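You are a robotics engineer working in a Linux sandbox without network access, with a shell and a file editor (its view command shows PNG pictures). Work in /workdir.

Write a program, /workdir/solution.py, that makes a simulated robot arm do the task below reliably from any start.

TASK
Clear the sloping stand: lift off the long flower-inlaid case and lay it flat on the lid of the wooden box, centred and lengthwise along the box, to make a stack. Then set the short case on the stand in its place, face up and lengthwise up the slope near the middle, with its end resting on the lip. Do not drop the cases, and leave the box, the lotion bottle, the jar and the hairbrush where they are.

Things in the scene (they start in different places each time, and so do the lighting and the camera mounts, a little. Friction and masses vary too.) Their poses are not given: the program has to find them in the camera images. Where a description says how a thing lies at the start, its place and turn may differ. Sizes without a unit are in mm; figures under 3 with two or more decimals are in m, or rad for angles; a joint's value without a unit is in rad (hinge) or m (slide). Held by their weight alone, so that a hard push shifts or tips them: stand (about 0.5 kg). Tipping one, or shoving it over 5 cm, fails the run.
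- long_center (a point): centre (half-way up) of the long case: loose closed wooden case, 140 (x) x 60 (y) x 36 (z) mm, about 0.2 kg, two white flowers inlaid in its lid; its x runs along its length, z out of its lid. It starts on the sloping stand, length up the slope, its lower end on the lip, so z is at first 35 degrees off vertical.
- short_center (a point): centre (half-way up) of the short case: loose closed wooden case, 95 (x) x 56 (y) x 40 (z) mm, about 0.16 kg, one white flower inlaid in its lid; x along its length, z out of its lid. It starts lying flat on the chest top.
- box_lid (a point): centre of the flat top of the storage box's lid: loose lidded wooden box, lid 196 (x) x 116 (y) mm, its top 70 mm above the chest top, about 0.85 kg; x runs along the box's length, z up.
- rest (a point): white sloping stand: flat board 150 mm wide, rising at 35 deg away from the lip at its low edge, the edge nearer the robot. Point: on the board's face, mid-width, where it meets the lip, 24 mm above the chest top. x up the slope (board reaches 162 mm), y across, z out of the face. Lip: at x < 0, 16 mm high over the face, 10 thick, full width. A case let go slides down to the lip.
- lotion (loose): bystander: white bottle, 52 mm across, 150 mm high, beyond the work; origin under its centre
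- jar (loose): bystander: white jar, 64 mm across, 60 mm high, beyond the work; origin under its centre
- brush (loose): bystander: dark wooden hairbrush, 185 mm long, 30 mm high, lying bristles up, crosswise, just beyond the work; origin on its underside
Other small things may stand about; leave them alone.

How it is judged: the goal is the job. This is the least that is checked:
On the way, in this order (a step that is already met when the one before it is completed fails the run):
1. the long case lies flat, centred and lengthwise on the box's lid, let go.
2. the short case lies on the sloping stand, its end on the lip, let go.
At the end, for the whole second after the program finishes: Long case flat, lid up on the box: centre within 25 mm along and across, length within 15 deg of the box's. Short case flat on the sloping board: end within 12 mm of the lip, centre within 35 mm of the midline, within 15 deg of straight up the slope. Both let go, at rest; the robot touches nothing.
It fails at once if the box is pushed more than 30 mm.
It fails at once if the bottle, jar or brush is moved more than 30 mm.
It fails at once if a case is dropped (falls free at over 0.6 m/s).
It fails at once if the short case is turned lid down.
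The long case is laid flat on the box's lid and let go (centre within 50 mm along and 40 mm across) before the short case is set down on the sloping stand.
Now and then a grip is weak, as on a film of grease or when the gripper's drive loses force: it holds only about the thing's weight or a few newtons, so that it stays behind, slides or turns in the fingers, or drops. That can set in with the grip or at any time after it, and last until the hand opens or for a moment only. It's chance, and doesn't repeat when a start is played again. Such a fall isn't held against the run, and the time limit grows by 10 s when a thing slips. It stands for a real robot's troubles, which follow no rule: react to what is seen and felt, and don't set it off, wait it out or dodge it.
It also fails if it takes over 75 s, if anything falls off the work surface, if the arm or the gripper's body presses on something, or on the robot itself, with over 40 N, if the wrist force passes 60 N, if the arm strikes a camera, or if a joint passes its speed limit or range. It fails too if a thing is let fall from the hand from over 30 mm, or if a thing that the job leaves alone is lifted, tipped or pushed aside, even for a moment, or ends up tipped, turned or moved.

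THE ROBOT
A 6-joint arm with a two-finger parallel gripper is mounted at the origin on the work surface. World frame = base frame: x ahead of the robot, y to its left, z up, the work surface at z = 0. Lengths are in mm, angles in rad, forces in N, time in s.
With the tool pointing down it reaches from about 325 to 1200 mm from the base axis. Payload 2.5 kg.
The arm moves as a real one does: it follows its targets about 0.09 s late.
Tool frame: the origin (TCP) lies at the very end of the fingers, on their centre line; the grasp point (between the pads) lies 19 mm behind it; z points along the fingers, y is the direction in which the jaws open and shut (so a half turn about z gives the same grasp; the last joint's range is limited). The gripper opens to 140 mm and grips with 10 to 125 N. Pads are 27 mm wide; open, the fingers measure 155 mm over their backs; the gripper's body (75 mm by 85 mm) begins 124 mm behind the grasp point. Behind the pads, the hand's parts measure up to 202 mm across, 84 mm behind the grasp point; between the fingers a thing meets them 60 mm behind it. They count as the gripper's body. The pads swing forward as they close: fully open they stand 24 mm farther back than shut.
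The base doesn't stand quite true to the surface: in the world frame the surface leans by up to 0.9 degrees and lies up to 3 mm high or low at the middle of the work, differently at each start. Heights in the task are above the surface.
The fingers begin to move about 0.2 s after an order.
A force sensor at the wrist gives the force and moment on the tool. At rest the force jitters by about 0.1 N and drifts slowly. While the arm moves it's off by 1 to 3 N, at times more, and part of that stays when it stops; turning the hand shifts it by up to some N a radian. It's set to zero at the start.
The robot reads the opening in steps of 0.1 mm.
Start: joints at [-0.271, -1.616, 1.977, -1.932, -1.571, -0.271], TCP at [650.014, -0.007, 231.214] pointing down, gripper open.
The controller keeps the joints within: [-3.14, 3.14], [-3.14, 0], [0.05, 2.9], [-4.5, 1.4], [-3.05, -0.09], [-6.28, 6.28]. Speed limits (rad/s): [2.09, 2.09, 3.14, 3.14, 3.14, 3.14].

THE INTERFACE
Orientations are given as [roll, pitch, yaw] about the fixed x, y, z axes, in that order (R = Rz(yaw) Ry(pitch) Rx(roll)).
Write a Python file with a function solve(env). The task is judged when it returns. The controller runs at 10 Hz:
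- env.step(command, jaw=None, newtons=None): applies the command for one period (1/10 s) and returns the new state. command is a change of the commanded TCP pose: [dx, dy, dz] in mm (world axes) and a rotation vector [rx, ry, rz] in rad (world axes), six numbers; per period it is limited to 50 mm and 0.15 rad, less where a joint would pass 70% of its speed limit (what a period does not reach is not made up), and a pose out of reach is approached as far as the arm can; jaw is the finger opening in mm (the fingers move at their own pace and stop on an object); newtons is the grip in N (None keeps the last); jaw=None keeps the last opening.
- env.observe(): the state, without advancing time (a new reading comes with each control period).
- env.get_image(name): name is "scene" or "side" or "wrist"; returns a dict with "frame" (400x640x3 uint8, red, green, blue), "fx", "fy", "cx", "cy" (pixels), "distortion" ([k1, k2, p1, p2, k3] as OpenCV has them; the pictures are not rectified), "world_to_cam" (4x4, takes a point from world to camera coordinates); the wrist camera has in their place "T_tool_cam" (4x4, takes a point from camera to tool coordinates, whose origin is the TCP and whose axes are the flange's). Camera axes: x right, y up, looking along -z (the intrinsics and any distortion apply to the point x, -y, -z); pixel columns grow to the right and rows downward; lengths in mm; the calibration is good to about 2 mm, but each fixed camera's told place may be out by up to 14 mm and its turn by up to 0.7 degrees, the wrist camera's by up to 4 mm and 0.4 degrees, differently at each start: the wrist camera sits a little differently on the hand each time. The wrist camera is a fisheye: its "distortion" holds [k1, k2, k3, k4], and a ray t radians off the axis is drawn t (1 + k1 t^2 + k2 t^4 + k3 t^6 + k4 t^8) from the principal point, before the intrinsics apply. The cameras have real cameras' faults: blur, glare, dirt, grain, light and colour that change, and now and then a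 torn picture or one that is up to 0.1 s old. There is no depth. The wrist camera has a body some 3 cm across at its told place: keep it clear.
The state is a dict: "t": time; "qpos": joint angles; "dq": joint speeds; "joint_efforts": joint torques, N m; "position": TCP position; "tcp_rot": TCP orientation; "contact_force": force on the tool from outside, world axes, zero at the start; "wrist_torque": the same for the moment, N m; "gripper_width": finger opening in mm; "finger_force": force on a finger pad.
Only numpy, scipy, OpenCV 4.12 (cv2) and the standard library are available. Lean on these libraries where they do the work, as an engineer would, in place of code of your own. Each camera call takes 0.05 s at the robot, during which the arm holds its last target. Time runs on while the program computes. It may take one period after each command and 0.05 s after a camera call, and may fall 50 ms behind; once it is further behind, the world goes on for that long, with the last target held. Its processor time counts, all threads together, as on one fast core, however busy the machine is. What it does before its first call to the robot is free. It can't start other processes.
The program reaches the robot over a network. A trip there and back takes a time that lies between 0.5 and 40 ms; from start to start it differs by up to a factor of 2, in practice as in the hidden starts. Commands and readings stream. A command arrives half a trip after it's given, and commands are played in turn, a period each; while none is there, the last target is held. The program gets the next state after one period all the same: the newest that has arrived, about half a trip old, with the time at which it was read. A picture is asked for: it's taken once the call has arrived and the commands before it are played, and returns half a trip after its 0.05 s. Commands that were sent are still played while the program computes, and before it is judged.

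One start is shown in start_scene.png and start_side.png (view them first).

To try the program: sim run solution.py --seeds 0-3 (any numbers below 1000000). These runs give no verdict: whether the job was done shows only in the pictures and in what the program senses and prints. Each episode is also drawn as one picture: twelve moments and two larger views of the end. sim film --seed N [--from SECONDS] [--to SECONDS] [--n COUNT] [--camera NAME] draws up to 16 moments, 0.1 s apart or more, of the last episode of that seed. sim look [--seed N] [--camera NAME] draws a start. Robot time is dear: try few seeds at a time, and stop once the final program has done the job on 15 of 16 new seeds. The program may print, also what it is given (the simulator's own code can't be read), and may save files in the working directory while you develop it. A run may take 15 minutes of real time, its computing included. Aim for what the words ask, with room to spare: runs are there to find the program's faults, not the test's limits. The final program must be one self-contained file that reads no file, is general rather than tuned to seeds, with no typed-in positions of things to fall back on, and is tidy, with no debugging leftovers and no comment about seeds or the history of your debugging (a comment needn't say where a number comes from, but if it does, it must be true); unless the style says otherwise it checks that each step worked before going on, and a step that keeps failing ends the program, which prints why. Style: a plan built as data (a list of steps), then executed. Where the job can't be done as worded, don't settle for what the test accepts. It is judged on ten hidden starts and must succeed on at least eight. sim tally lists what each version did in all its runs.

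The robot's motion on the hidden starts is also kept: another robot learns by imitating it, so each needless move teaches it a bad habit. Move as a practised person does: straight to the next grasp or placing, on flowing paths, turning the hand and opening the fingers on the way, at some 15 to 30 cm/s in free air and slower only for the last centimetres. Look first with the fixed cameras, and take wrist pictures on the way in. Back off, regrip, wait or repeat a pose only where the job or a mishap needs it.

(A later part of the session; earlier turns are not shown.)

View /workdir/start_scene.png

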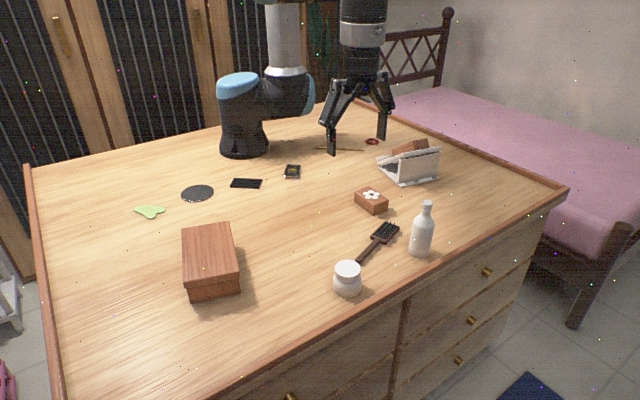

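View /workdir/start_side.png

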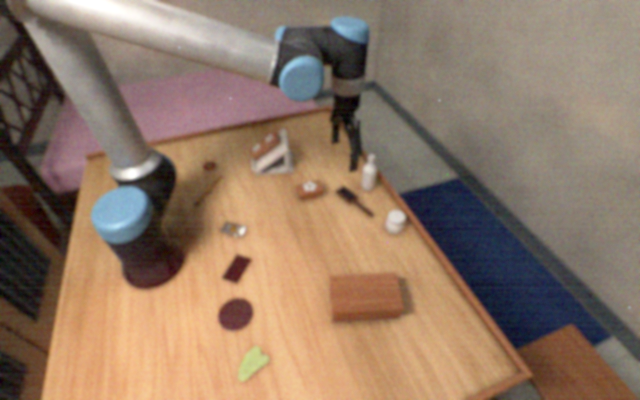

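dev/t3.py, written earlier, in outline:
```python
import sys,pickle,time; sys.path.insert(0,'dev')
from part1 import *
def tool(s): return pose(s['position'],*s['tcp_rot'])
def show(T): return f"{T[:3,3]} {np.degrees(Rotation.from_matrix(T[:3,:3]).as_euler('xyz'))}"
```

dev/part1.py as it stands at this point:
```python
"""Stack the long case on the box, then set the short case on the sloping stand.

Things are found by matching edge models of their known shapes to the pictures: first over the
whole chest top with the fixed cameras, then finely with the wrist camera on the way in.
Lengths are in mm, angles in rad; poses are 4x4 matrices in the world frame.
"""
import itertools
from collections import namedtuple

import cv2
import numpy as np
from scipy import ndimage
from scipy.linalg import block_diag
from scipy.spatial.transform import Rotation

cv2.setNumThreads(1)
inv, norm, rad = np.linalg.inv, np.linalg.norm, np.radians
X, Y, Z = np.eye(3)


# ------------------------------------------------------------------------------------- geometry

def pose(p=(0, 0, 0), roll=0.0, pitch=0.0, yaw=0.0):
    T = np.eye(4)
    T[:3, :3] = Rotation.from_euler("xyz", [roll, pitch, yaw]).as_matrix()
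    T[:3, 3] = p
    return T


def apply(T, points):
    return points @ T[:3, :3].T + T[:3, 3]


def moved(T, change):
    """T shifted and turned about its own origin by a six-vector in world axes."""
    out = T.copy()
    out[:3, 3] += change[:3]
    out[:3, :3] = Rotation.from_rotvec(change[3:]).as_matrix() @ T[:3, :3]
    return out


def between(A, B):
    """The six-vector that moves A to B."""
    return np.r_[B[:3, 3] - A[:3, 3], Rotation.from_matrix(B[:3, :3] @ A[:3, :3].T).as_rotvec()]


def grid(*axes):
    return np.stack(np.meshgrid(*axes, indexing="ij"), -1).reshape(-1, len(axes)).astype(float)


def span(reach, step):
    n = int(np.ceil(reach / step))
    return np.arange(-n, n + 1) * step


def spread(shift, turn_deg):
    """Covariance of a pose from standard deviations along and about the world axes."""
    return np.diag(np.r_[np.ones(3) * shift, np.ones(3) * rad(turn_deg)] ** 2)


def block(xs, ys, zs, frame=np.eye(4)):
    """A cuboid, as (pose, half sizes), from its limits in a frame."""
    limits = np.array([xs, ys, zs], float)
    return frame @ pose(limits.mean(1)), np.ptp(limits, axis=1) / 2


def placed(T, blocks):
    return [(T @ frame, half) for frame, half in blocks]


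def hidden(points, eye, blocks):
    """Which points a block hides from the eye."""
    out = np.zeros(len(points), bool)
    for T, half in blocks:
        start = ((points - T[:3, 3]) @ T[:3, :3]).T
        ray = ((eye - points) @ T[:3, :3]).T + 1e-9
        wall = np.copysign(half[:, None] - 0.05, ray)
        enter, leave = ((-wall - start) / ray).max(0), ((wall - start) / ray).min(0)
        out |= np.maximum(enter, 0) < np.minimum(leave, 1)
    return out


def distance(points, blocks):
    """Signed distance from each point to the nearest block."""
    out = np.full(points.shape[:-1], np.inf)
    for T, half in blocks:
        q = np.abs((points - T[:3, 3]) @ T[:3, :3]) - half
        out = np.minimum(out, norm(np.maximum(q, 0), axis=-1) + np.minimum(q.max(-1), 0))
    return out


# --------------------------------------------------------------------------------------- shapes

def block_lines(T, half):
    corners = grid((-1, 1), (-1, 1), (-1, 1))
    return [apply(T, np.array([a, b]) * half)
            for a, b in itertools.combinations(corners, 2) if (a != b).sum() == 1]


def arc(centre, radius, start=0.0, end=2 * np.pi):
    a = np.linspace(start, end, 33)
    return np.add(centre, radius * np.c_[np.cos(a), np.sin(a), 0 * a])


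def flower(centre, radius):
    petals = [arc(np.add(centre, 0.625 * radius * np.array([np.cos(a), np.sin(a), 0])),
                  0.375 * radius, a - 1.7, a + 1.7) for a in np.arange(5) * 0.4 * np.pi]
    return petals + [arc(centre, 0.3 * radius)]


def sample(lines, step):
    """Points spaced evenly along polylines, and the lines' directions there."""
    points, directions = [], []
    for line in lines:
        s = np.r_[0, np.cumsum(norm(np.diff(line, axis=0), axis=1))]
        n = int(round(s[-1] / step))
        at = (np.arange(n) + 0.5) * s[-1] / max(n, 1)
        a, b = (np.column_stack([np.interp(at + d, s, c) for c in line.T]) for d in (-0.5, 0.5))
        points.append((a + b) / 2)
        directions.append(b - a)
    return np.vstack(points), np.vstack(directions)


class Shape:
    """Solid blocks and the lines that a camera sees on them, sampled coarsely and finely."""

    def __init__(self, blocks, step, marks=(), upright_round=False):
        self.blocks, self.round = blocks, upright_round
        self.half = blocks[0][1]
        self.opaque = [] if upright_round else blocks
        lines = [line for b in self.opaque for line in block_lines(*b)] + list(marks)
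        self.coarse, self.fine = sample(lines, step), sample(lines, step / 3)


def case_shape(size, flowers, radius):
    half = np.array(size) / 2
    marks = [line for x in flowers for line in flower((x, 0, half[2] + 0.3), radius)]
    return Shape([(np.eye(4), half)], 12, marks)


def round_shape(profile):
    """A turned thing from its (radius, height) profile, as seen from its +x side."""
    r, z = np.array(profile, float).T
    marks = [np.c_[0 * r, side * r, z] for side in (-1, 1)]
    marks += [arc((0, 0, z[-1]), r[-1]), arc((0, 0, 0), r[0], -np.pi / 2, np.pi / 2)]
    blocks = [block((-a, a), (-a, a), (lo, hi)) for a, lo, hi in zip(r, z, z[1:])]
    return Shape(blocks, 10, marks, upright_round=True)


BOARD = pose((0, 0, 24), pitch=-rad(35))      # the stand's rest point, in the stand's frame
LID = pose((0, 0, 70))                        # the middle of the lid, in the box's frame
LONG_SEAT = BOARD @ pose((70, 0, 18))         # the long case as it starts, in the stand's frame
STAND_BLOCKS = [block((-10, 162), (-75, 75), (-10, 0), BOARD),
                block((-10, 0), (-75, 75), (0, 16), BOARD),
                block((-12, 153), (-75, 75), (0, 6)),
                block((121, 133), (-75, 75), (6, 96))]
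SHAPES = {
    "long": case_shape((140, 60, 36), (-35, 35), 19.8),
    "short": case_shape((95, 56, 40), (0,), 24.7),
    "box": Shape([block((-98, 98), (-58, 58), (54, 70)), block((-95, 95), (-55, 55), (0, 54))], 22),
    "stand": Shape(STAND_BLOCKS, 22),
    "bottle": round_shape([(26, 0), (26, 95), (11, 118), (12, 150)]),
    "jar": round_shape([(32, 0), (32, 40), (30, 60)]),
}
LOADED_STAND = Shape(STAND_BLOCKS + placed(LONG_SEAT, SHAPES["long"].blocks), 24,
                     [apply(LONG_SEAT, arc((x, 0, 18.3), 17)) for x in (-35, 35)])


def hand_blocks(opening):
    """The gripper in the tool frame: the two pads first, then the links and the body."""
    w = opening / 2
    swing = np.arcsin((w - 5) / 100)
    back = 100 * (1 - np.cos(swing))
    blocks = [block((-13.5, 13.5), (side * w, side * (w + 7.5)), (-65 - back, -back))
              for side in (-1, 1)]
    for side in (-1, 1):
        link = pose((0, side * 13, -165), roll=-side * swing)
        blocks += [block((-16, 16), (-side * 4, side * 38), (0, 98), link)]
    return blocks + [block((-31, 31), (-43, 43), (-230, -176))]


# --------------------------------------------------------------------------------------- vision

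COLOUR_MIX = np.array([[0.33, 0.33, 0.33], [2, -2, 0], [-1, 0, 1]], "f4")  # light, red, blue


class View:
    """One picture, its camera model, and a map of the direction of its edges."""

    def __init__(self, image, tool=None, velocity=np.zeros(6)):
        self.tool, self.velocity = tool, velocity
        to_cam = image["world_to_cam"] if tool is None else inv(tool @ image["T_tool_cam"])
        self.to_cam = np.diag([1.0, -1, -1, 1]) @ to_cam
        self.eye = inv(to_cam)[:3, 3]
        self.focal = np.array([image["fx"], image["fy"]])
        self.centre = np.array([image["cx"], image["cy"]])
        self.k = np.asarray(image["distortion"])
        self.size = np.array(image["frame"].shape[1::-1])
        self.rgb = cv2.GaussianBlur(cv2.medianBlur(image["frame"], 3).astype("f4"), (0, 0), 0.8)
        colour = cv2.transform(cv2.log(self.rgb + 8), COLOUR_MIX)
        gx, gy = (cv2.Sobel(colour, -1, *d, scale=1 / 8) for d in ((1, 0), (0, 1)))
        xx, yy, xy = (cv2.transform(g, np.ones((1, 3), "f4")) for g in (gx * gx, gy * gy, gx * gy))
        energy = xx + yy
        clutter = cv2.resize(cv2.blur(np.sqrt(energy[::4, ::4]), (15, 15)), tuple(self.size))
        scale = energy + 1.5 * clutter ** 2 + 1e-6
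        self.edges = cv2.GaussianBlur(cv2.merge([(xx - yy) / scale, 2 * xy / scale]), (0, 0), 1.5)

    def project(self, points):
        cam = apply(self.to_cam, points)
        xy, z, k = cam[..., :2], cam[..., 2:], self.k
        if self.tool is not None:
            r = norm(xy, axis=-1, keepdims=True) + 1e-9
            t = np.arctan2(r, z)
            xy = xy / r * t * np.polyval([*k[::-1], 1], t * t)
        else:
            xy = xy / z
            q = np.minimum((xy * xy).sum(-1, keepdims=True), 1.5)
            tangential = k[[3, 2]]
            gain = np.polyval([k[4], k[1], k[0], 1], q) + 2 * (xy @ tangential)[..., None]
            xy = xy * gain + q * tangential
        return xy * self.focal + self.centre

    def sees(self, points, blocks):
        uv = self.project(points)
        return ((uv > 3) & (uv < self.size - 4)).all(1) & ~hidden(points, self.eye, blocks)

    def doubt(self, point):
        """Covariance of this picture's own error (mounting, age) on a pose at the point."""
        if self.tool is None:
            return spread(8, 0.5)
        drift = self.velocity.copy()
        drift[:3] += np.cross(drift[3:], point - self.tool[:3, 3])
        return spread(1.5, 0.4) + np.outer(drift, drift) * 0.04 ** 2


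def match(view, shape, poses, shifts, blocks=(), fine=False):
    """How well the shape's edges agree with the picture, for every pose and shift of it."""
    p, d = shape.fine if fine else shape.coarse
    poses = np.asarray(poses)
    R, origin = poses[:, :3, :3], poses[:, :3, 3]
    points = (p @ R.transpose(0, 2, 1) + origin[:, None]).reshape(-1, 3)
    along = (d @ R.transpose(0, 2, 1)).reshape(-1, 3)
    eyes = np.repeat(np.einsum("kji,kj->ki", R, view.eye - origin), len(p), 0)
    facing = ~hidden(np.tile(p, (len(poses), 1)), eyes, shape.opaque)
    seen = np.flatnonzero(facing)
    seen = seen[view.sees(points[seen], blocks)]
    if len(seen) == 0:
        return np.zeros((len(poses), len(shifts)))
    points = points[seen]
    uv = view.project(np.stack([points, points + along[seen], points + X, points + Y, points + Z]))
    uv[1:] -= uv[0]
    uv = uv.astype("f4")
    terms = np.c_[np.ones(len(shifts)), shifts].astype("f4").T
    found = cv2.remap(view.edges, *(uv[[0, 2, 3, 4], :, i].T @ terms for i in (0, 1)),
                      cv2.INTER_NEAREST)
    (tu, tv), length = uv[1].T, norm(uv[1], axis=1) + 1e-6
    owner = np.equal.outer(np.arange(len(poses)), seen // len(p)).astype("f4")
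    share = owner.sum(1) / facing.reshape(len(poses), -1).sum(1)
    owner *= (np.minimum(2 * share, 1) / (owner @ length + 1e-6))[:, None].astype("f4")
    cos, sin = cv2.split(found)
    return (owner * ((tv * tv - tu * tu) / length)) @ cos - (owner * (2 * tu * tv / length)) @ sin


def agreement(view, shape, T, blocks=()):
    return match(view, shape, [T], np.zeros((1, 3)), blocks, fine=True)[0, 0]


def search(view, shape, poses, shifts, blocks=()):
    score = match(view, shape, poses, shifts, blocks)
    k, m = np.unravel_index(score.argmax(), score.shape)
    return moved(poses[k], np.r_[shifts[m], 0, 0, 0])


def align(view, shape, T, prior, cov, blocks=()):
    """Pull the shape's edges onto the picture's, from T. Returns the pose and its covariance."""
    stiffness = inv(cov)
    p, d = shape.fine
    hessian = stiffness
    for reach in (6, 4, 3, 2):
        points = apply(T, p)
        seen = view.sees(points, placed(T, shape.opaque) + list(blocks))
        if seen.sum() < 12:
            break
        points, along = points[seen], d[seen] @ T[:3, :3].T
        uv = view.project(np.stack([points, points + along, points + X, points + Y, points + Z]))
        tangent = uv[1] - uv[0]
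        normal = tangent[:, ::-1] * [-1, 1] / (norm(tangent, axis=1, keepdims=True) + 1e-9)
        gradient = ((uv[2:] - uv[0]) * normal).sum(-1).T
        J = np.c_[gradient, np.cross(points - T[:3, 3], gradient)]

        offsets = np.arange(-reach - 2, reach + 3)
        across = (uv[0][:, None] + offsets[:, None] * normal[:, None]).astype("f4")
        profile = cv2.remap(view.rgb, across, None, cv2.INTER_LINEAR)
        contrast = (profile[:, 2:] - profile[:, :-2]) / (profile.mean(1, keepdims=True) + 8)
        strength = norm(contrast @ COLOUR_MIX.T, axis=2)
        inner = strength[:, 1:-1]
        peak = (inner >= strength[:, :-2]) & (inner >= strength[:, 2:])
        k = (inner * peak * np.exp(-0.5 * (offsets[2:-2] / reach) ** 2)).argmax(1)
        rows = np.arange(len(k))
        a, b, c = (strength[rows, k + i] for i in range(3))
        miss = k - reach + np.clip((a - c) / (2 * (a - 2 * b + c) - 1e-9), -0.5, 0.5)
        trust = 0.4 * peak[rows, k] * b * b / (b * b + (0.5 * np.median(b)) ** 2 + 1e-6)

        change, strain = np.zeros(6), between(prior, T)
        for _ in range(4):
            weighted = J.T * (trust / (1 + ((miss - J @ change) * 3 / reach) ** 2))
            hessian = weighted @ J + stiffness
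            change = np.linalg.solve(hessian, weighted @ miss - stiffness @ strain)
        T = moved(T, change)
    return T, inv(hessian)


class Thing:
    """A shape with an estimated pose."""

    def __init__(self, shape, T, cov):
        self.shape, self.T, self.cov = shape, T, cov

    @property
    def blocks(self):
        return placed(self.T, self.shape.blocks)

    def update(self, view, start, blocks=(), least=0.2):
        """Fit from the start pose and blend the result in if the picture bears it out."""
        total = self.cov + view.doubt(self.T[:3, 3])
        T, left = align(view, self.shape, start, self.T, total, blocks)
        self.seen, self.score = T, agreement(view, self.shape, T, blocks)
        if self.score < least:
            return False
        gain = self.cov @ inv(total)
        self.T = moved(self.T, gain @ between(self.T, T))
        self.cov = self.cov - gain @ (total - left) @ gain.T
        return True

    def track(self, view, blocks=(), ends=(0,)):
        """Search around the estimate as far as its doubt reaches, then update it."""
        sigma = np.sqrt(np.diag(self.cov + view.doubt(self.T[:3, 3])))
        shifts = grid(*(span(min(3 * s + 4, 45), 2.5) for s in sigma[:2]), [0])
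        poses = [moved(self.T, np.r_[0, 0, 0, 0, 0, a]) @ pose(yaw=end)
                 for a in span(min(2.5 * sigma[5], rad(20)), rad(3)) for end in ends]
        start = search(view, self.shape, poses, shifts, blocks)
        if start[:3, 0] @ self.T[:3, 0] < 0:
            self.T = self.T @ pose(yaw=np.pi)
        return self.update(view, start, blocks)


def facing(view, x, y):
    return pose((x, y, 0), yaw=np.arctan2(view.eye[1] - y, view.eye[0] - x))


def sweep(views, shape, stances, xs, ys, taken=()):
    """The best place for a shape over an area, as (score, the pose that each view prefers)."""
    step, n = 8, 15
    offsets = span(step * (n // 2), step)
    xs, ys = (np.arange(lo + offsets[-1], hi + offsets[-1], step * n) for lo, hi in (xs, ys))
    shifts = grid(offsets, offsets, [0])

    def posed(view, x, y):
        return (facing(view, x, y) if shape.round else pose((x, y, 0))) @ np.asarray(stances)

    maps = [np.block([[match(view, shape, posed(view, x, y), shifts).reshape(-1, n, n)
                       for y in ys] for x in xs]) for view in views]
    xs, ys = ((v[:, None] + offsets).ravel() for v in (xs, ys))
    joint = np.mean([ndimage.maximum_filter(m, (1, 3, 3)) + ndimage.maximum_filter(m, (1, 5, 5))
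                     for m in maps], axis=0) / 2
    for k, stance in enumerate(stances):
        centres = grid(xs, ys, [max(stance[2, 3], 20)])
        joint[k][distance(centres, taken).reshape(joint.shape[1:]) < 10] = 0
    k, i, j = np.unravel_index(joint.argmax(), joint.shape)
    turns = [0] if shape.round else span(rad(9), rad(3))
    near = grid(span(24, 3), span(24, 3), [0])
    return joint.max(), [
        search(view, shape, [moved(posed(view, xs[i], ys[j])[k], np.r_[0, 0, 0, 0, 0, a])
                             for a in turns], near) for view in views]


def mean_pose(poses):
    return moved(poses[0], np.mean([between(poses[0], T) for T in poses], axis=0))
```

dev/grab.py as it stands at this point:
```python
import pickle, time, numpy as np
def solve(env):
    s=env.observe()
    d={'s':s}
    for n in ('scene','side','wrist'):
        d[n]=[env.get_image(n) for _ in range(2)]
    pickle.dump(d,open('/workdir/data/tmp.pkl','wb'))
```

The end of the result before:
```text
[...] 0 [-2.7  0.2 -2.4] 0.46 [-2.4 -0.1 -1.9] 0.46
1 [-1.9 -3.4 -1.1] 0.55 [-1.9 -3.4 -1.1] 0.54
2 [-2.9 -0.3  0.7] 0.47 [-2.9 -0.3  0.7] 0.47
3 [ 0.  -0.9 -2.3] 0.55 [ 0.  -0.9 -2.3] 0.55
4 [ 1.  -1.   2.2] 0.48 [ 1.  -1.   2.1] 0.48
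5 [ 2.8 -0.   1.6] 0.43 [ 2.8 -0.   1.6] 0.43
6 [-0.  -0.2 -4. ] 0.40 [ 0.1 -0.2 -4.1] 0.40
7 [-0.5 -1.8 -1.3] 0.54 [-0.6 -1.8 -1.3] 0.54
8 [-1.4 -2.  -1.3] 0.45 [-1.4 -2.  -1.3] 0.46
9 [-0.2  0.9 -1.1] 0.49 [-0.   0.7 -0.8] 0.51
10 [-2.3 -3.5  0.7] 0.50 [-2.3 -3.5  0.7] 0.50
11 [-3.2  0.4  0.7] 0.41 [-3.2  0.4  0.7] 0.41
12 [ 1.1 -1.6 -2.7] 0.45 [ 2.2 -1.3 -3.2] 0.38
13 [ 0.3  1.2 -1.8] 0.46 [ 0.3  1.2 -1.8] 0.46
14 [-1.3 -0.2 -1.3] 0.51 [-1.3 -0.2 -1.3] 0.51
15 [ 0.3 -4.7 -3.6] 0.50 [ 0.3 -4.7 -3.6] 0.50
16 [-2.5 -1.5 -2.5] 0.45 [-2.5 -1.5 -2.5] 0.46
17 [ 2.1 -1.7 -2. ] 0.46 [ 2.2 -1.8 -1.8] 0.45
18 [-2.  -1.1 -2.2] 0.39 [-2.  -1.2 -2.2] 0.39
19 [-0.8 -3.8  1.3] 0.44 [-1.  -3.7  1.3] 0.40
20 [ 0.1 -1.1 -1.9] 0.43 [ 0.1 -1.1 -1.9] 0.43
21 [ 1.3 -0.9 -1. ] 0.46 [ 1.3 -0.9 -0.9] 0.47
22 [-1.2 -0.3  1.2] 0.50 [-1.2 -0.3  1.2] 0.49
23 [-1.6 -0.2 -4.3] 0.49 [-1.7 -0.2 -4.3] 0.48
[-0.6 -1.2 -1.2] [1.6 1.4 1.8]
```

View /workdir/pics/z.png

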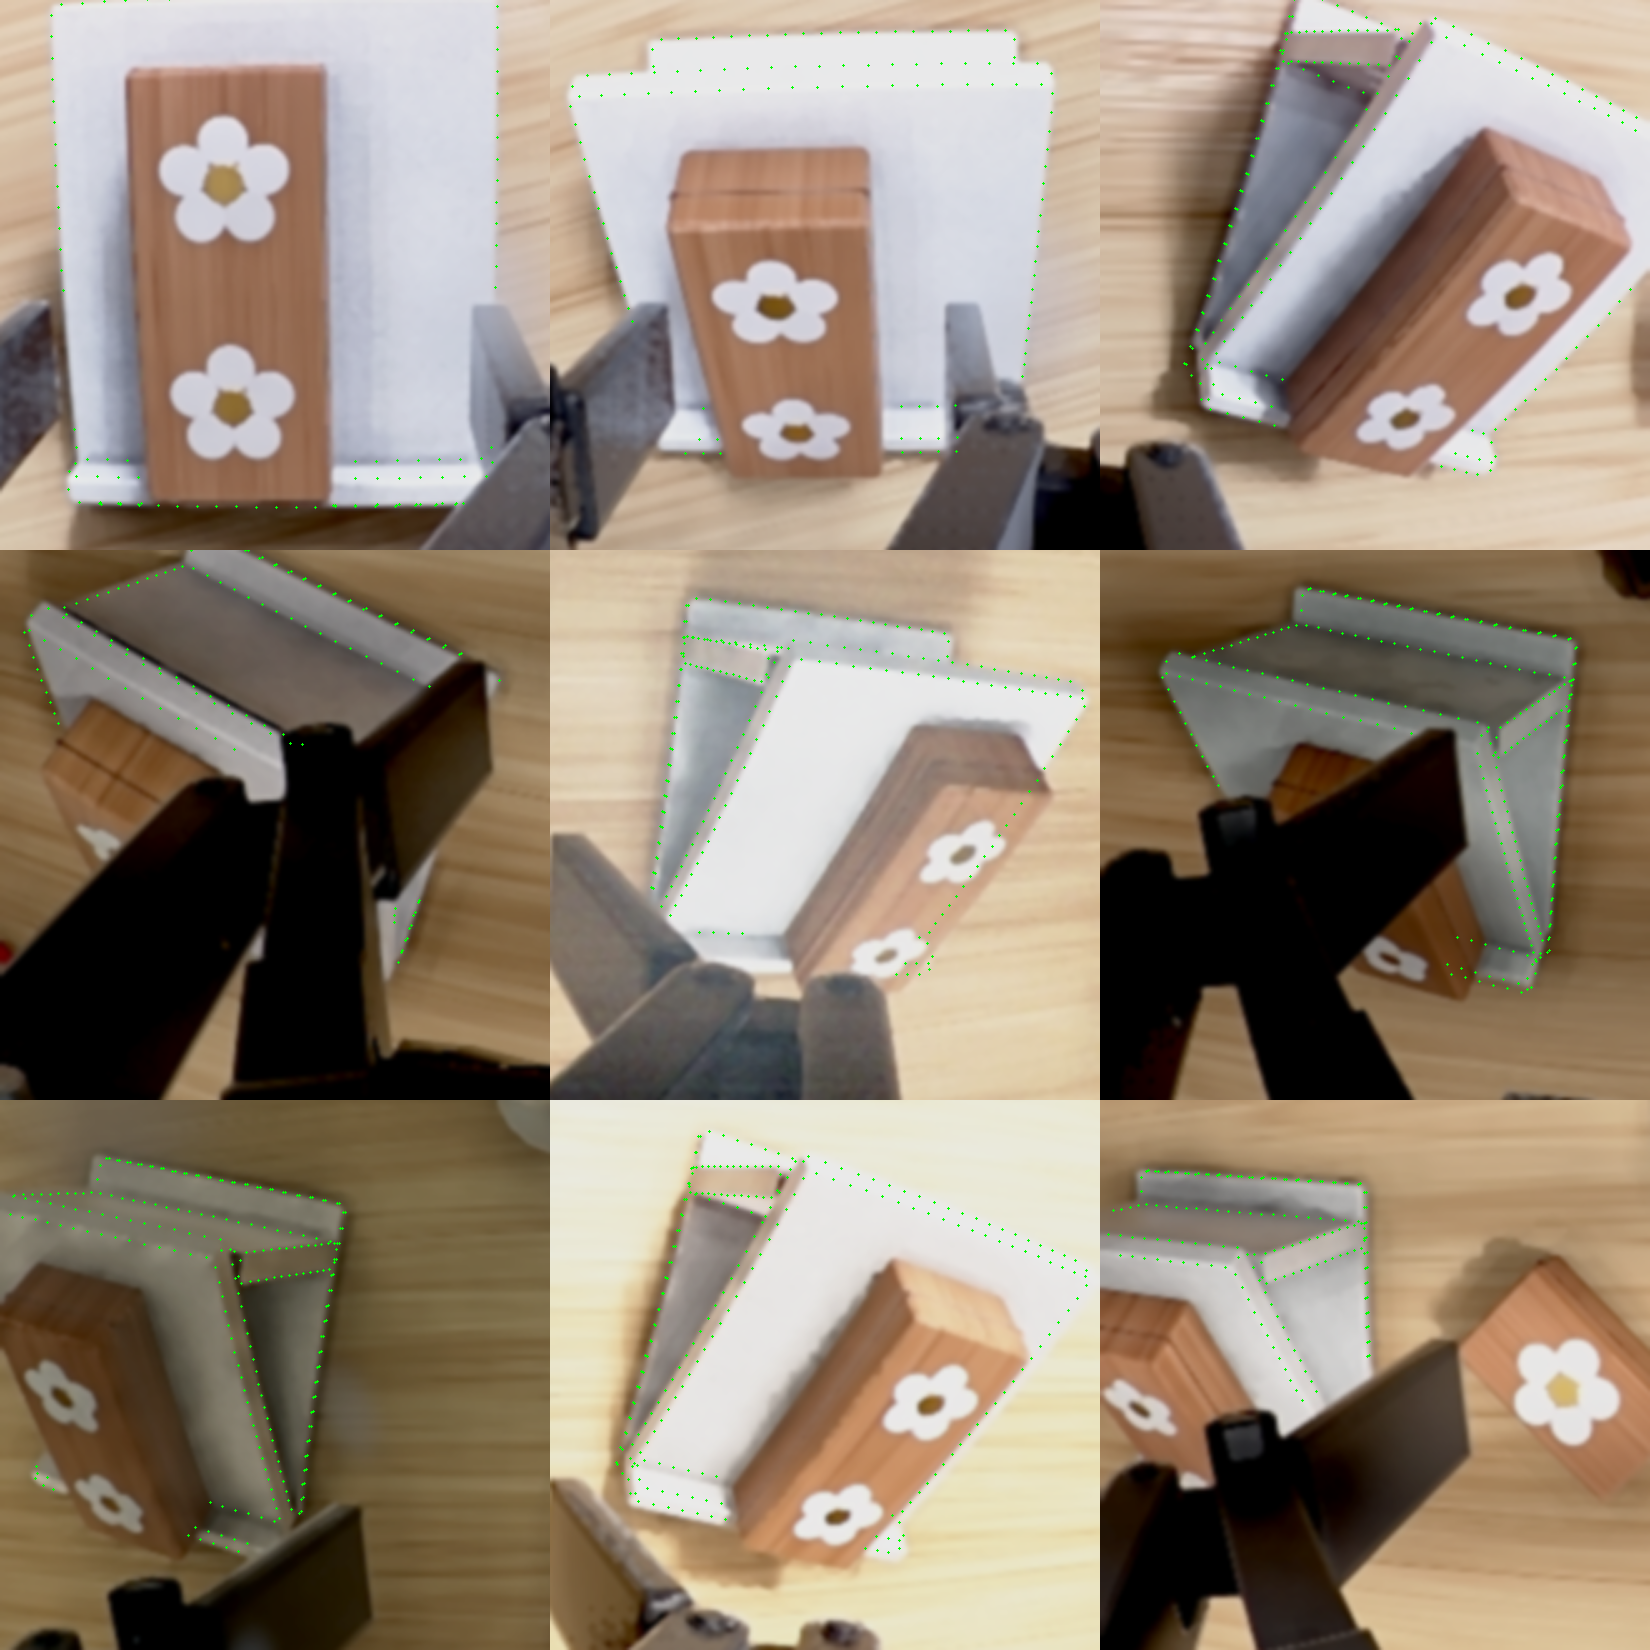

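```bash
cd /workdir; sed -i 's/block((-10, 162), (-75, 75), (-10, 0), BOARD)/block((-10, 162), (-75, 75), (-11, 0), BOARD)/; s/block((-12, 153), (-75, 75), (0, 6))/block((-12, 152), (-75, 75), (0, 3))/; s/block((121, 133), (-75, 75), (6, 96))/block((122, 134), (-75, 75), (3, 96))/' dev/part1.py
python3 - <<'E'
import sys; sys.path.insert(0,'dev')
from t3 import *
est,pics,log=pickle.load(open('data/probe_19.pkl','rb'))
print(apply(est['stand']@BOARD,np.array([70,0,120.])), apply(est['box'],np.array([0,0,140.])),log[-1]['position'])
for l in log[:36]+log[70:88]: print(round(l['t'],2),l['position'],l['contact_force'],round(l['gripper_width'],1))
E
```

```text
[325.  251.2 162.4] [ 600. -192.  140.] [ 600. -192.  140.]
0.76 [649.7   0.3 231.2] [ 0.5 -0.1  0.2] 140.1
0.86 [647.5   2.  230.7] [ 0.9 -0.1 -0.5] 140.1
0.96 [641.6   6.5 229.4] [ 2.  -0.4  0.2] 121.8
1.06 [631.9  14.  227.4] [ 1.2 -0.7 -0.7] 96.9
1.16 [618.7  24.3 224.7] [ 1.5 -1.2  0.1] 90.0
1.26 [602.3  37.1 221.3] [ 0.2 -0.9 -1. ] 90.0
1.36 [583.   52.  217.3] [ 1.4 -1.1 -2.1] 90.0
1.46 [561.3  68.8 212.7] [ 1.7 -1.2  0.4] 90.0
1.56 [537.8  87.  207.8] [ 0.6 -0.4 -0.2] 90.0
1.66 [513.1 106.2 202.5] [ 0.  -1.8 -0.2] 90.0
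1.83 [483.8 128.8 196.3] [ 3.8 -4.   0.6] 90.0
1.93 [462.5 145.5 191.8] [ 1.6 -0.5  1.2] 90.0
2.1 [434.  167.3 185.5] [ 3.7 -2.1  1.2] 90.0
2.2 [414.2 182.7 181.4] [-0.6 -0.3  0.5] 90.0
2.37 [389.2 201.8 175.8] [ 2.3 -1.5  0.8] 90.0
2.47 [373.1 214.2 172.6] [ 0.3 -0.6 -0.9] 90.0
2.63 [354.1 228.8 168.4] [ 2.4 -1.8 -0.1] 90.0
2.73 [343.3 237.1 166.3] [ 0.5  0.1 -0.4] 90.0
2.91 [332.  245.8 163.8] [ 0.6 -0.5  0.7] 90.0
3.01 [327.6 249.1 163. ] [-0.2  0.1  0.1] 90.0
3.17 [324.9 251.2 162.4] [0.3 0.2 0. ] 90.0
3.27 [324.9 251.2 162.4] [ 0.4  0.1 -0.1] 90.0
3.38 [324.9 251.2 162.4] [ 0.5  0.1 -0.1] 90.0
3.48 [325.  251.2 162.5] [ 0.2 -0.2 -0.1] 90.0
3.64 [325.2 251.1 162.1] [0.  0.3 0.4] 90.0
3.74 [326.9 250.8 159.9] [-0.5  0.1  0.7] 90.0
3.84 [330.7 249.7 154.4] [ 0.3  0.5 -0.2] 90.0
3.94 [336.3 248.1 145.9] [-0.7  0.4 -0. ] 90.0
4.04 [342.9 246.2 135.9] [-0.   0.  -0.6] 90.0
4.14 [349.6 244.3 126. ] [-0.  -0.6 -0.2] 90.0
4.31 [356.  242.2 116.1] [-0.2  0.5  0.8] 90.0
4.41 [359.  241.4 111.8] [0.5 0.1 0.1] 90.0
4.58 [360.7 240.8 109.2] [0.  0.3 0. ] 90.0
4.67 [360.8 240.9 109.2] [-0.   0.3  0. ] 90.0
4.78 [360.8 240.9 109.2] [-0.   0.2 -0. ] 90.0
4.88 [360.8 240.9 109.2] [0.1 0.2 0. ] 90.0
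9.13 [520.  48. 170.] [-0.3  0.5 -0.3] 90.0
9.23 [520.  48. 170.] [-0.2  0.6 -0. ] 90.0
9.4 [520.1  48.  169.4] [0.  0.4 0.3] 90.0
9.5 [520.3  47.9 164.7] [0.2 0.9 1.2] 90.0
9.6 [520.4  47.9 153.2] [-0.1  0.9 -0. ] 90.0
9.7 [520.4  47.9 135.8] [0.5 1.2 1.3] 90.0
9.8 [520.3  47.9 115.2] [-0.5 -0.6  1. ] 90.0
9.9 [520.1  48.   94.6] [ 0.3 -0.1 -0.7] 90.0
10.07 [519.8  48.   74.4] [-0.1  0.3  0.6] 90.0
10.17 [519.9  48.   65.4] [-0.9 -0.2 -1.2] 90.0
10.33 [519.8  48.   60. ] [-0.2  0.1 -0.3] 90.0
10.43 [519.9  48.   59.9] [-0.2 -0.1 -0.2] 90.0
10.53 [520.  48.  60.] [-0.2  0.2 -0.5] 90.0
10.63 [520.  48.  60.] [-0.6  0.2 -0.2] 90.0
10.81 [519.9  48.   60.6] [-0.7  0.5 -1.1] 90.0
10.91 [519.7  48.1  65.2] [-0.7  0.4 -1.5] 90.0
11.01 [519.7  48.1  76.7] [-0.8 -0.2 -1.1] 90.0
11.11 [519.9  48.   94.1] [-0.5  0.2  0. ] 90.0
```

```bash
cd /workdir; cat > dev/part2.py <<'E'


# --------------------------------------------------------------------------------------- motion

PERIOD = 0.1
CRUISE, ACCEL, TURN_RATE = 260, 600, 0.9      # mm/s, mm/s^2, rad/s
CREEP = 15                                    # mm/s, when feeling for a support
MARGIN = 25                                   # kept from things in passing
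GRIP_FORCE = 40


def tool_pose(state):
    return pose(state["position"], *state["tcp_rot"])


def hand_points(opening):
    """Points over the outside of the gripper and its camera, in the tool frame."""
    w = opening / 2
    outline = [(14, w + 8, -4), (14, w + 8, -25), (14, w + 10, -48), (14, w + 22, -68),
               (16, w + 34, -85), (18, w + 33, -108), (20, w + 20, -130), (38, 43, -145)]
    signs = grid((-1, 0, 1), (-1, 1), [1])
    return np.vstack([signs * p for p in outline] + [grid((50, 88), (0, 40), [-205])])


def surface_points(shape):
    return grid(np.linspace(-1, 1, 7), (-1, 0, 1), (-1, 1)) * shape.half


class Path:
    """A flowing path: straight up, over the obstacles in the shortest arch, and straight down."""

    def __init__(self, start, goal, rise, fall, body, obstacles):
        self.start, self.goal = start, goal
        self.turn = between(start, goal)[3:]
        heights = (25, 50, 80, 120, 170)
        best = np.inf
        for up, down in itertools.product(heights if rise else (0, 50, 120), heights):
            shaped = self.arch(rise, fall, up, down)
            points, s, turned = shaped
            if s[-1] >= best:
                continue
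            k = np.searchsorted(s, np.arange(0, s[-1], 20))
            R = Rotation.from_rotvec(turned[k, None] * self.turn).as_matrix() @ start[:3, :3]
            gap = distance(body @ R.transpose(0, 2, 1) + points[k, None], obstacles).min(1)
            wanted = np.minimum(MARGIN, 0.5 * np.minimum(s[k], s[-1] - s[k]))
            cost = s[-1] + 15 * np.maximum(wanted - gap, 0).sum()
            if cost < best:
                best, (self.points, self.s, self.turned) = cost, shaped

    def arch(self, rise, fall, up, down):
        first, last = self.start[:3, 3], self.goal[:3, 3]
        a, b = first + rise * Z, last + fall * Z
        level = (b - a) * [1, 1, 0]
        width = norm(level) + 1e-6
        if width < 60:
            up, down = up * width / 60, down * width / 60
            b = b if rise else last + min(fall, max(first[2] - last[2], 0)) * Z
        lead = [level * min(1 / 3, (1.3 * h + 20) / width) for h in (up, down)]
        controls = np.array([a, a + up * Z, a + up * Z + lead[0],
                             b + down * Z - lead[1], b + down * Z, b])
        curve = BPoly(controls[:, None], [0, 1])(np.linspace(0, 1, 80))
        points = np.vstack([np.linspace(first, a, 16)[:-1], curve, np.linspace(b, last, 16)[1:]])
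        s = np.r_[0, np.cumsum(norm(np.diff(points, axis=0), axis=1) + 1e-6)]
        u = np.clip((s - s[15]) / (s[-16] - s[15]), 0, 1)
        return points, s, u * u * (3 - 2 * u)

    def ticks(self, end_speed):
        """The pose for each control period, with the way still to go."""
        ds = np.diff(self.s)
        heading = np.diff(self.points, axis=0) / ds[:, None]
        bend = np.r_[0, norm(np.diff(heading, axis=0), axis=1) / ds[1:], 0] + 1e-9
        twist = np.r_[np.diff(self.turned) / ds, 0] * norm(self.turn) + 1e-9
        speed = np.minimum.reduce([np.maximum(np.sqrt(1.5 * ACCEL / bend), 60), TURN_RATE / twist,
                                   40 + 5 * self.s, end_speed + 2.8 * (self.s[-1] - self.s)])
        speed = np.minimum(speed, CRUISE)
        reachable = speed[None] ** 2 + 2 * ACCEL * np.abs(self.s[:, None] - self.s[None])
        speed = np.sqrt(reachable.min(1))
        t = np.r_[0, np.cumsum(2 * ds / (speed[1:] + speed[:-1]))]
        for now in np.linspace(0, t[-1], int(np.ceil(t[-1] / PERIOD)) + 1)[1:]:
            p = np.array([np.interp(now, t, c) for c in self.points.T])
            turn = np.interp(now, t, self.turned) * self.turn
            left = self.s[-1] - np.interp(now, t, self.s)
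            yield moved(self.start, np.r_[p - self.start[:3, 3], turn]), left


class Robot:
    """The arm, the gripper and the cameras."""

    def __init__(self, env):
        self.env = env
        self.state = self.previous = env.observe()
        self.target = self.tool
        self.mount = np.eye(4)

    tool = property(lambda self: tool_pose(self.state))
    width = property(lambda self: self.state["gripper_width"])
    force = property(lambda self: np.asarray(self.state["contact_force"]))
    blocks = property(lambda self: placed(self.tool, hand_blocks(self.width)))

    def step(self, target=None, jaw=None):
        target = self.target if target is None else target
        self.previous = self.state
        self.state = self.env.step(between(self.target, target), jaw=jaw, newtons=GRIP_FORCE)
        self.target = target

    def follow(self, path, goal, end_speed=25, jaw=None):
        """Run the path, bending it towards goal() as that moves. Yields the way still to go."""
        bend = np.zeros(6)

        def step(T):
            gap = between(path.goal, goal()) - bend
            bend[:] += gap * min(0.6, 9 / (norm(gap[:3]) + 1e-9), 0.06 / (norm(gap[3:]) + 1e-9))
            self.step(moved(T, bend), jaw)
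            return norm(gap[:3]) + 100 * norm(gap[3:])

        for T, left in path.ticks(end_speed):
            gap = step(T)
            yield left
        while gap > 1.5:
            gap = step(path.goal)
            yield 0.0

    def shift(self, offset, speed, jaw=None):
        """A short straight move that starts and ends gently."""
        start = self.target
        n = int(np.ceil(1.57 * norm(offset) / speed / PERIOD)) + 1
        for share in (1 - np.cos(np.linspace(0, np.pi, n + 1)[1:])) / 2:
            self.step(moved(start, np.r_[share * offset, 0, 0, 0]), jaw)

    def settle_fingers(self):
        for _ in range(12):
            if abs(self.width - self.previous["gripper_width"]) < 0.4:
                return
            self.step()

    def fixed_views(self):
        return [View(self.env.get_image(name)) for name in ("scene", "side")]

    def wrist_view(self):
        self.state = self.env.observe()
        elapsed = max(self.state["t"] - self.previous["t"], PERIOD)
        velocity = between(tool_pose(self.previous), self.tool) / elapsed
        image = dict(self.env.get_image("wrist"))
        image["T_tool_cam"] = self.mount @ image["T_tool_cam"]
        return View(image, moved(self.tool, 0.005 * velocity), velocity)

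    def calibrate_wrist(self):
        """Correct the wrist camera's told place by where it sees the finger pads."""
        view, blocks = self.wrist_view(), hand_blocks(self.width)
        pads, links = Shape(blocks[:2], 6), placed(view.tool, blocks[2:])
        T = search(view, pads, [view.tool], grid(span(6, 1), span(6, 1), span(4, 2)), links)
        T, _ = align(view, pads, T, view.tool, spread(2.5, 0.2), links)
        if agreement(view, pads, T, links) > 0.25:
            self.mount = inv(T) @ view.tool


# ------------------------------------------------------------------------------------- the job

class Mishap(Exception):
    """A step did not work."""


WORK_AREA = (270, 860), (-480, 480)
TIP_HEIGHT = 9          # of the finger tips over the underside of a case
LIP_GAP = 4             # between a case's end and the lip when it is set down
OPENING_SPARE = 28      # opening beyond the case's width
SEATS = {"box": LID, "stand": BOARD}


def stances(yaws_deg, height=0.0, tip=np.eye(4)):
    return [pose((0, 0, height), yaw=rad(a)) @ tip for a in yaws_deg]


class Job:
    def __init__(self, env):
        self.robot = Robot(env)
        self.things = {}
        self.heights = {}       # of the chest top under things that were measured closely
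        self.grip = None        # the tool's pose in the frame of the case that it holds

    def obstacles(self, *skip):
        return [b for name, thing in self.things.items() if name not in skip for b in thing.blocks]

    def occluders(self, *skip):
        return self.robot.blocks + self.obstacles("bottle", "jar", *skip)

    # ---- looking

    def survey(self):
        """Find everything with the fixed cameras."""
        views = self.robot.fixed_views()
        self.robot.calibrate_wrist()
        self.things = {}
        half_turn = range(-90, 90, 10)
        for name, shape, poses in (("box", SHAPES["box"], stances(half_turn)),
                                   ("stand", LOADED_STAND, stances(range(-56, 57, 8))),
                                   ("bottle", SHAPES["bottle"], stances([0])),
                                   ("jar", SHAPES["jar"], stances([0])),
                                   ("short", SHAPES["short"], stances(half_turn, 20))):
            area = ((270, 980), WORK_AREA[1]) if shape.round else WORK_AREA
            score, found = sweep(views, shape, poses, *area, self.obstacles())
            LOG('found',name,round(score,2),*[show(T) for T in found])
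            if score < 0.2 and not shape.round:
                raise Mishap(f"the fixed cameras do not show the {name}")
            if shape.round:
                found = [pose(T[:3, 3]) for T in found]
            cov = spread((8, 8, 3.5), (0.5, 0.5, 4))
            self.things[name] = Thing(SHAPES[name], mean_pose(found), cov)
        self.things["long"] = Thing(SHAPES["long"], self.things["stand"].T @ LONG_SEAT,
                                    spread((10, 15, 4), (0.6, 0.6, 4)))

    def level(self, name):
        """Set a thing that stands on the chest top to the height found there so far."""
        thing = self.things[name]
        rows = np.array([[1, p[0] - 550, p[1]] for p in [thing.T[:3, 3], *self.heights.values()]])
        cov = rows @ np.diag([2.5, 0.007, 0.007]) ** 2 @ rows.T
        gain = np.linalg.solve(cov[1:, 1:] + 1.5 ** 2 * np.eye(len(rows) - 1), cov[1:, 0])
        lift = thing.shape.half[2] if name == "short" else 0
        thing.T[2, 3] = gain @ [p[2] for p in self.heights.values()] + lift
        thing.cov[2, :] = thing.cov[:, 2] = 0
        thing.cov[2, 2] = cov[0, 0] - gain @ cov[1:, 0]
        LOG('level',name,show(thing.T),np.sqrt(thing.cov[2,2]))

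    def measure_stand(self, view):
        """The long case lies flush on the lip, so it gives all but the stand's midline."""
        stand = self.things["stand"]
        stand.T = self.things["long"].T @ inv(LONG_SEAT)
        R = stand.T[:3, :3]
        stand.cov = block_diag(R @ np.diag([1.0, 14, 1]) ** 2 @ R.T, np.eye(3) * rad(0.5) ** 2)
        stand.track(view, self.occluders("stand"))
        self.heights["stand"] = stand.T[:3, 3].copy()
        LOG('stand',show(stand.T),stand.score)

    def see_held(self, view, name):
        """Measure how the case sits in the fingers."""
        case, blocks = self.things[name], self.robot.blocks
        case.T = expected = view.tool @ inv(self.grip)
        R = view.tool[:3, :3]
        case.cov = block_diag(R @ np.diag([12, 2, 12]) ** 2 @ R.T,
                              R @ np.diag(rad([1.5, 15, 1.5])) ** 2 @ R.T)
        poses = [moved(expected, np.r_[0, 0, 0, R[:, 1] * a]) for a in span(rad(42), rad(7))]
        shifts = grid(span(24, 2), [0], np.arange(-4, 33, 6)) @ R.T
        start = max(expected, search(view, case.shape, poses, shifts, blocks), key=lambda T:
                    agreement(view, case.shape, align(view, case.shape, T, T, case.cov, blocks)[0], blocks))
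        ok = case.update(view, start, blocks, least=0.25)
        LOG('held',name,show(inv(view.tool)@case.seen),round(case.score,2),'w',self.robot.width)
        if ok:
            self.grip = inv(case.seen) @ view.tool
        return ok

    # ---- picking up

    def choose_grip(self, name):
        """The tool's pose on the case and the opening that best clear the neighbours."""
        case, obstacles = self.things[name], self.obstacles(name)
        end = pose(yaw=0 if case.T[:3, 0] @ X > 0 else np.pi)
        best = -np.inf
        for lean, along, spare in itertools.product((15, 0, 28), (0, -10, 10), (OPENING_SPARE, 18)):
            pinch = pose((along, 0, TIP_HEIGHT + 19 - case.shape.half[2]), np.pi, rad(lean))
            grip, opening = end @ pinch @ pose((0, 0, 19)), 2 * case.shape.half[1] + spare
            points = apply(case.T @ grip, hand_points(opening))
            gap = distance(points + np.arange(0, 81, 20)[:, None, None] * Z, obstacles).min()
            merit = min(gap, 14) - abs(lean - 15) / 8 - abs(along) / 5 + spare / 5
            if merit > best:
                best, choice = merit, (grip, opening)
                info=lean,along,spare,gap
        LOG('grip',info)
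        return choice

    def pick(self, name):
        robot, case = self.robot, self.things[name]
        if name == "short" and self.heights:
            self.level(name)
        grip, opening = self.choose_grip(name)
        first = case.T.copy()

        def goal():
            return case.T @ pose(yaw=0 if case.T[:3, 0] @ first[:3, 0] > 0 else np.pi) @ grip

        rise = 35 if robot.tool[2, 3] < 150 else 0
        path = Path(robot.target, goal(), rise, 50, hand_points(opening), self.obstacles())
        marks, seen, rest = [150, 70], False, robot.force
        for left in robot.follow(path, goal, jaw=opening):
            if marks and left < marks[0] or not seen and 40 < left < 150:
                marks = [m for m in marks if m <= left]
                seen |= case.track(robot.wrist_view(), self.occluders(name), ends=(0, np.pi))
                LOG('pick',name,round(left),show(case.seen),round(case.score,2),show(case.T))
            if left > 50:
                rest = robot.force
            elif not seen:
                raise Mishap(f"the wrist camera does not show the {name} case")
            elif norm(robot.force - rest) > 8:
                raise Mishap(f"the fingers met something on the way to the {name} case")
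        robot.step(jaw=0)
        view = robot.wrist_view()
        case.cov += spread(2, 0.5)
        case.track(view, self.occluders(name))
        LOG('atgrip',name,show(case.seen),round(case.score,2),show(case.T))
        if name == "long" and "stand" not in self.heights:
            self.measure_stand(view)
        robot.step()
        robot.step()
        robot.settle_fingers()
        if abs(robot.width - 2 * case.shape.half[1]) > 5:
            raise Mishap(f"the fingers closed to {robot.width:.0f} mm on the {name} case")
        held = inv(robot.tool) @ case.T
        held[1, 3] = 0
        self.grip = inv(held)

    # ---- setting down

    def seat(self, name, support):
        """Where the case belongs on its support."""
        half = SHAPES[name].half
        along = half[0] + LIP_GAP if support == "stand" else 0
        return self.things[support].T @ SEATS[support] @ pose((along, 0, half[2]))

    def place(self, name, support):
        robot, case, base = self.robot, self.things[name], self.things[support]
        if support == "box":
            self.level("box")
        end = pose(yaw=0 if (self.seat(name, support) @ self.grip)[0, 0] > 0 else np.pi)

        def goal():
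            return moved(self.seat(name, support) @ end @ self.grip, np.r_[4 * Z, 0, 0, 0])

        def check_held():
            if robot.width < 2 * case.shape.half[1] - 6:
                raise Mishap(f"the {name} case slipped out of the fingers")

        body = np.vstack([hand_points(robot.width), apply(inv(self.grip), surface_points(case.shape))])
        path = Path(robot.target, goal(), 20, 25, body, self.obstacles(name))
        marks, rest = [150, 50], robot.force
        for left in robot.follow(path, goal, CREEP):
            check_held()
            if marks and left < marks[0]:
                marks = [m for m in marks if m <= left]
                view = robot.wrist_view()
                self.see_held(view, name)
                base.track(view, self.occluders(support))
                LOG('base',support,round(left),show(base.seen),round(base.score,2),show(base.T))
            if left > 25:
                rest = robot.force
            elif (robot.force - rest)[2] > 4:
                break
        for _ in range(12):
            check_held()
            if (robot.force - rest)[2] > 3:
                break
            robot.step(moved(robot.target, np.r_[-CREEP * PERIOD * Z, 0, 0, 0]))
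        else:
            raise Mishap(f"the {name} case did not touch the {support}")
        LOG('touch',robot.force-rest,(robot.tool[:3,3]-goal()[:3,3])+4*Z,robot.target[2,3]-robot.tool[2,3])
        robot.step(robot.tool, jaw=robot.width + OPENING_SPARE)
        case.T, self.grip = robot.tool @ inv(self.grip), None
        if support == "box":
            base.T[2, 3] += case.T[2, 3] - self.seat(name, support)[2, 3]
            self.heights["box"] = base.T[:3, 3].copy()
        robot.step()
        robot.step()
        robot.step()
        case.cov = spread(4, 2)
        case.track(robot.wrist_view(), self.occluders(name))
        LOG('placed',name,show(inv(self.seat(name,support)@end)@case.seen),case.score)

    def withdraw(self):
        self.robot.shift(90 * Z, 200)


def solve(env):
    job=Job(env)
    try:
        job.survey(); job.pick("long"); job.place("long","box"); job.pick("short"); job.place("short","stand"); job.withdraw()
    except Mishap as e:
        LOG('MISHAP',e)
        for _ in range(10): job.robot.step()
        job.robot.fixed_views(); job.robot.wrist_view()
E
sed -i 's/^from scipy.linalg import block_diag/from scipy.interpolate import BPoly\nfrom scipy.linalg import block_diag/' dev/part1.py
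cat > dev/harness.py <<'E'

import pickle as _pk, traceback as _tb
np.set_printoptions(precision=1,suppress=True,linewidth=200)
def show(T): return f"{T[:3,3]}{np.degrees(Rotation.from_matrix(T[:3,:3]).as_euler('xyz'))}"
_E=None
def LOG(*a): print(f"{_E.env.observe()['t']:.1f}",*a)
class _Rec:
    def __init__(s,env): s.env=env; s.log=[]
    def observe(s): r=s.env.observe(); s.log.append(('obs',r)); return r
    def step(s,c,jaw=None,newtons=None):
        r=s.env.step(c,jaw=jaw,newtons=newtons); s.log.append(('step',r,np.array(c),jaw)); return r
    def get_image(s,n):
        st=s.env.observe(); r=s.env.get_image(n); s.log.append(('img',st,n,r)); return r
_solve=solve
def solve(env):
    global _E
    _E=_Rec(env)
    try: _solve(_E)
    except Exception: _tb.print_exc(file=__import__('sys').stdout)
    finally: _pk.dump(_E.log,open('/workdir/data/tmp.pkl','wb'))
E
cat > dev/go.sh <<'E'
cd /workdir; cat dev/part1.py dev/part2.py dev/harness.py > dev/run.py
for s in "$@"; do rm -f data/tmp.pkl; sim run dev/run.py --seeds $s; mv data/tmp.pkl data/run_$s.pkl; done
E
bash dev/go.sh 15 21
```

```text
seed 15: ran (17.52 s, 0.97 s of it while the program computed)
  peaks (forces smoothed over 0.04 s; joint_speed as a share of its limit): {'wrist_N': 33.71, 'joint_speed': 0.41}
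  printed:
    0.4 found box 0.36 [503. 270.   0.][  0.   0. -10.] [494. 267.   0.][  0.   0. -10.]
    0.8 found stand 0.45 [ 434. -293.    0.][  0.   0. -16.] [ 416. -290.    0.][  0.   0. -16.]
    0.8 found bottle 0.41 [780. 103.   0.][  0.    0.  -52.8] [777. 100.   0.][   0.     0.  -119.4]
    0.8 found jar 0.42 [ 799. -138.    0.][  0.    0.  -41.3] [ 787. -138.    0.][   0.     0.  -128.7]
    1.2 found short 0.35 [495. -47.  20.][ 0.  0. -3.] [480. -47.  20.][0. 0. 0.]
    1.2 grip (0, 0, 28, np.float64(12.999999999999964))
    2.6 pick long 149 [ 469.6 -286.1   80.6][ -0.1 -34.5 -14.6] 0.19 [ 470.2 -304.5   78.9][  0. -35. -16.]
    2.7 pick long 123 [ 468.  -290.8   75.8][  0.1 -35.2 -14.1] 0.36 [ 468.4 -290.3   76.4][  0.1 -35.  -14.1]
    3.1 pick long 61 [ 469.8 -293.7   73. ][  0.3 -35.2 -14.8] 0.53 [ 469.6 -292.    74.1][  0.2 -35.1 -14.6]
    4.1 atgrip long [ 469.3 -296.    70.6][ -0.  -34.5 -15.3] 0.7 [ 469.  -295.4   71.3][ -0.  -34.7 -15.2]
    4.1 stand [ 420.7 -293.6   -7.5][  0.1   0.6 -15.2] 0.7133566
    4.4 level box [498.5 268.5  -1.5][  0.   0. -10.] 3.0608624237941457
    6.7 held long [-0.9  0.2 -6.4][179.3   0.2   0.5] 0.54 w 58.476000000000006
    6.7 base box 131 [499.  261.5  -4. ][ 0.1 -0.5 -8. ] 0.3 [498.3 267.   -3.5][ 0.1 -0.1 -8. ]
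    7.2 held long [-1.1  0.5 -6.2][178.5   0.1   0.4] 0.5 w 58.476000000000006
    7.2 base box 44 [499.4 265.3  -3.2][ 0.1 -0.2 -8.2] 0.49 [498.9 266.5  -3.4][ 0.1 -0.2 -8.1]
    8.2 touch [-6.5  0.2 27.2] [0.8 0.1 2. ] -2.466432710754219
    8.7 placed long [ 0.6  0.4 -0.3][ 0.3  1.5 -0.8] 0.5628542
    8.7 level short [487.5 -47.   16. ][ 0.   0.  -1.5] 0.9909623200189505
    8.7 grip (15, 0, 28, np.float64(117.69851521251698))
    10.3 pick short 127 [488.  -38.7  20.8][ 0.4 -0.6 -1.9] 0.34 [486.9 -49.7  16.7][ 0.2  0.1 -1.6]
    10.7 pick short 63 [487.2 -42.8  18.4][ 0.3 -1.1 -0.7] 0.43 [486.8 -49.   16.6][ 0.3 -0.5 -0.9]
    11.7 atgrip short [483.2 -45.3  12.2][ 0.3 -0.2 -1.4] 0.49 [484.3 -45.8  14.1][ 0.3 -0.3 -1.3]
    13.0 held short [-0.4  0.4 -8.2][180.   11.9  -0.1] 0.5 w 54.648
    13.0 base stand 146 [ 420.7 -286.1   -6.9][  0.2   1.8 -14.8] 0.35 [ 420.7 -293.2   -7.1][  0.2   0.6 -15.2]
    13.6 held short [-0.4  0.6 -7.6][179.4  11.9  -0.5] 0.52 w 54.648
    13.6 base stand 40 [ 420.5 -290.7   -5.5][  0.3   0.7 -15.2] 0.69 [ 420.7 -293.2   -6.8][  0.2   0.6 -15.3]
    14.8 touch [-1.5 -0.6  3.5] [-0.  -0.1 -0.4] -1.6452218452609344
    15.3 placed short [-4.6 -0.4 -4.2][0.2 0.4 0.5] 0.5819016
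seed 15 drawn, picture: /workdir/pics/film_29_15.png
1 run
seed 21: ran (17.75 s, 1.04 s of it while the program computed)
  peaks (forces smoothed over 0.04 s; joint_speed as a share of its limit): {'wrist_N': 20.69, 'joint_speed': 0.33}
  printed:
    0.4 found box 0.39 [505. 257.   0.][  0.   0. -33.] [511. 233.   0.][  0.   0. -33.]
    0.8 found stand 0.35 [ 532. -274.    0.][  0.   0. -13.] [ 532. -289.    0.][  0.   0. -10.]
    0.8 found bottle 0.33 [625.  38.   0.][  0.    0.  -41.5] [628.  17.   0.][   0.     0.  -112.3]
    0.9 found jar 0.34 [751. -52.   0.][  0.    0.  -42.1] [742. -70.   0.][   0.     0.  -122.7]
    1.2 found short 0.25 [631. -66.  20.][  0.   0. -10.] [628. -84.  20.][  0.   0. -13.]
    1.2 grip (0, 0, 28, np.float64(12.999999999999986))
    2.4 pick long 150 [ 589.9 -292.3   83.4][ -0.3 -33.9 -10.3] 0.37 [ 589.3 -298.3   80.8][ -0.1 -34.9 -10.8]
    2.8 pick long 61 [ 589.1 -295.    81.6][  0.2 -34.1 -13.3] 0.55 [ 588.6 -300.7   79.7][  0.1 -34.6 -13. ]
    3.8 atgrip long [ 588.7 -295.    80.8][ -0.7 -33.7 -13. ] 0.6 [ 588.8 -295.5   80.9][ -0.5 -33.9 -13. ]
    3.8 stand [ 544.6 -272.8    2.7][ -0.5   1.3 -13.2] 0.623103
    4.1 level box [508.  245.    0.7][  0.   0. -33.] 2.9229689271509014
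    6.5 held long [-1.1  0.6 -9.5][179.5  -1.2  -0.2] 0.54 w 58.212
    6.5 base box 127 [516.2 243.1  -0.5][ -0.   -0.1 -33.3] 0.19 [508.  245.    0.7][  0.   0. -33.]
    7.0 held long [ -0.7   0.8 -10.4][179.6  -0.6  -0.4] 0.49 w 58.212
    7.0 base box 43 [517.8 247.6  -2.5][ -0.1   0.2 -33.2] 0.49 [517.9 245.9   0.1][ -0.    0.1 -33.2]
    8.1 touch [-4.7 -1.6 17.1] [-0.1 -0.1  0.9] -1.4350686636399956
    8.6 placed long [-0.5  0.  -2. ][-1.3  1.4 -0.4] 0.5542649
    8.6 level short [629.5 -75.   21.7][  0.    0.  -11.5] 1.1939326179606249
    8.6 grip (28, 10, 28, np.float64(19.890644874087617))
    10.6 pick short 126 [643.5 -70.   22.5][ -0.2   0.1 -13.1] 0.48 [643.1 -70.8  21.7][ -0.1   0.1 -13.1]
    11.0 pick short 55 [641.4 -70.4  16.6][ -0.1   0.3 -10.4] 0.48 [641.7 -70.4  21.4][ -0.2   0.2 -11.1]
    11.8 atgrip short [640.3 -71.   18.6][ -0.3   1.1 -10. ] 0.41 [640.7 -70.9  19.7][ -0.3   0.8 -10.3]
    13.1 held short [-4.1  0.8 -1.8][179.1  25.7  -0.9] 0.45 w 54.648
    13.1 base stand 149 [ 545.3 -268.6    4.2][ -0.6   1.4 -13.4] 0.52 [ 544.9 -271.9    3.1][ -0.6   1.1 -13.4]
    13.7 held short [-3.8  0.7 -0.5][179.1  29.3  -0.3] 0.48 w 54.648
    13.7 base stand 41 [ 544.9 -271.5    4.6][ -0.5   0.8 -13.4] 0.64 [ 544.9 -272.     3.4][ -0.5   1.  -13.4]
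    15.1 touch [-2.3 -0.2  5.7] [-0.1  0.1 -3.6] -1.4152044618344632
    15.5 placed short [-7.3  0.2 -4.8][-0.8 -1.1  0.5] 0.5026063
seed 21 drawn, picture: /workdir/pics/film_30_21.png
1 run
```

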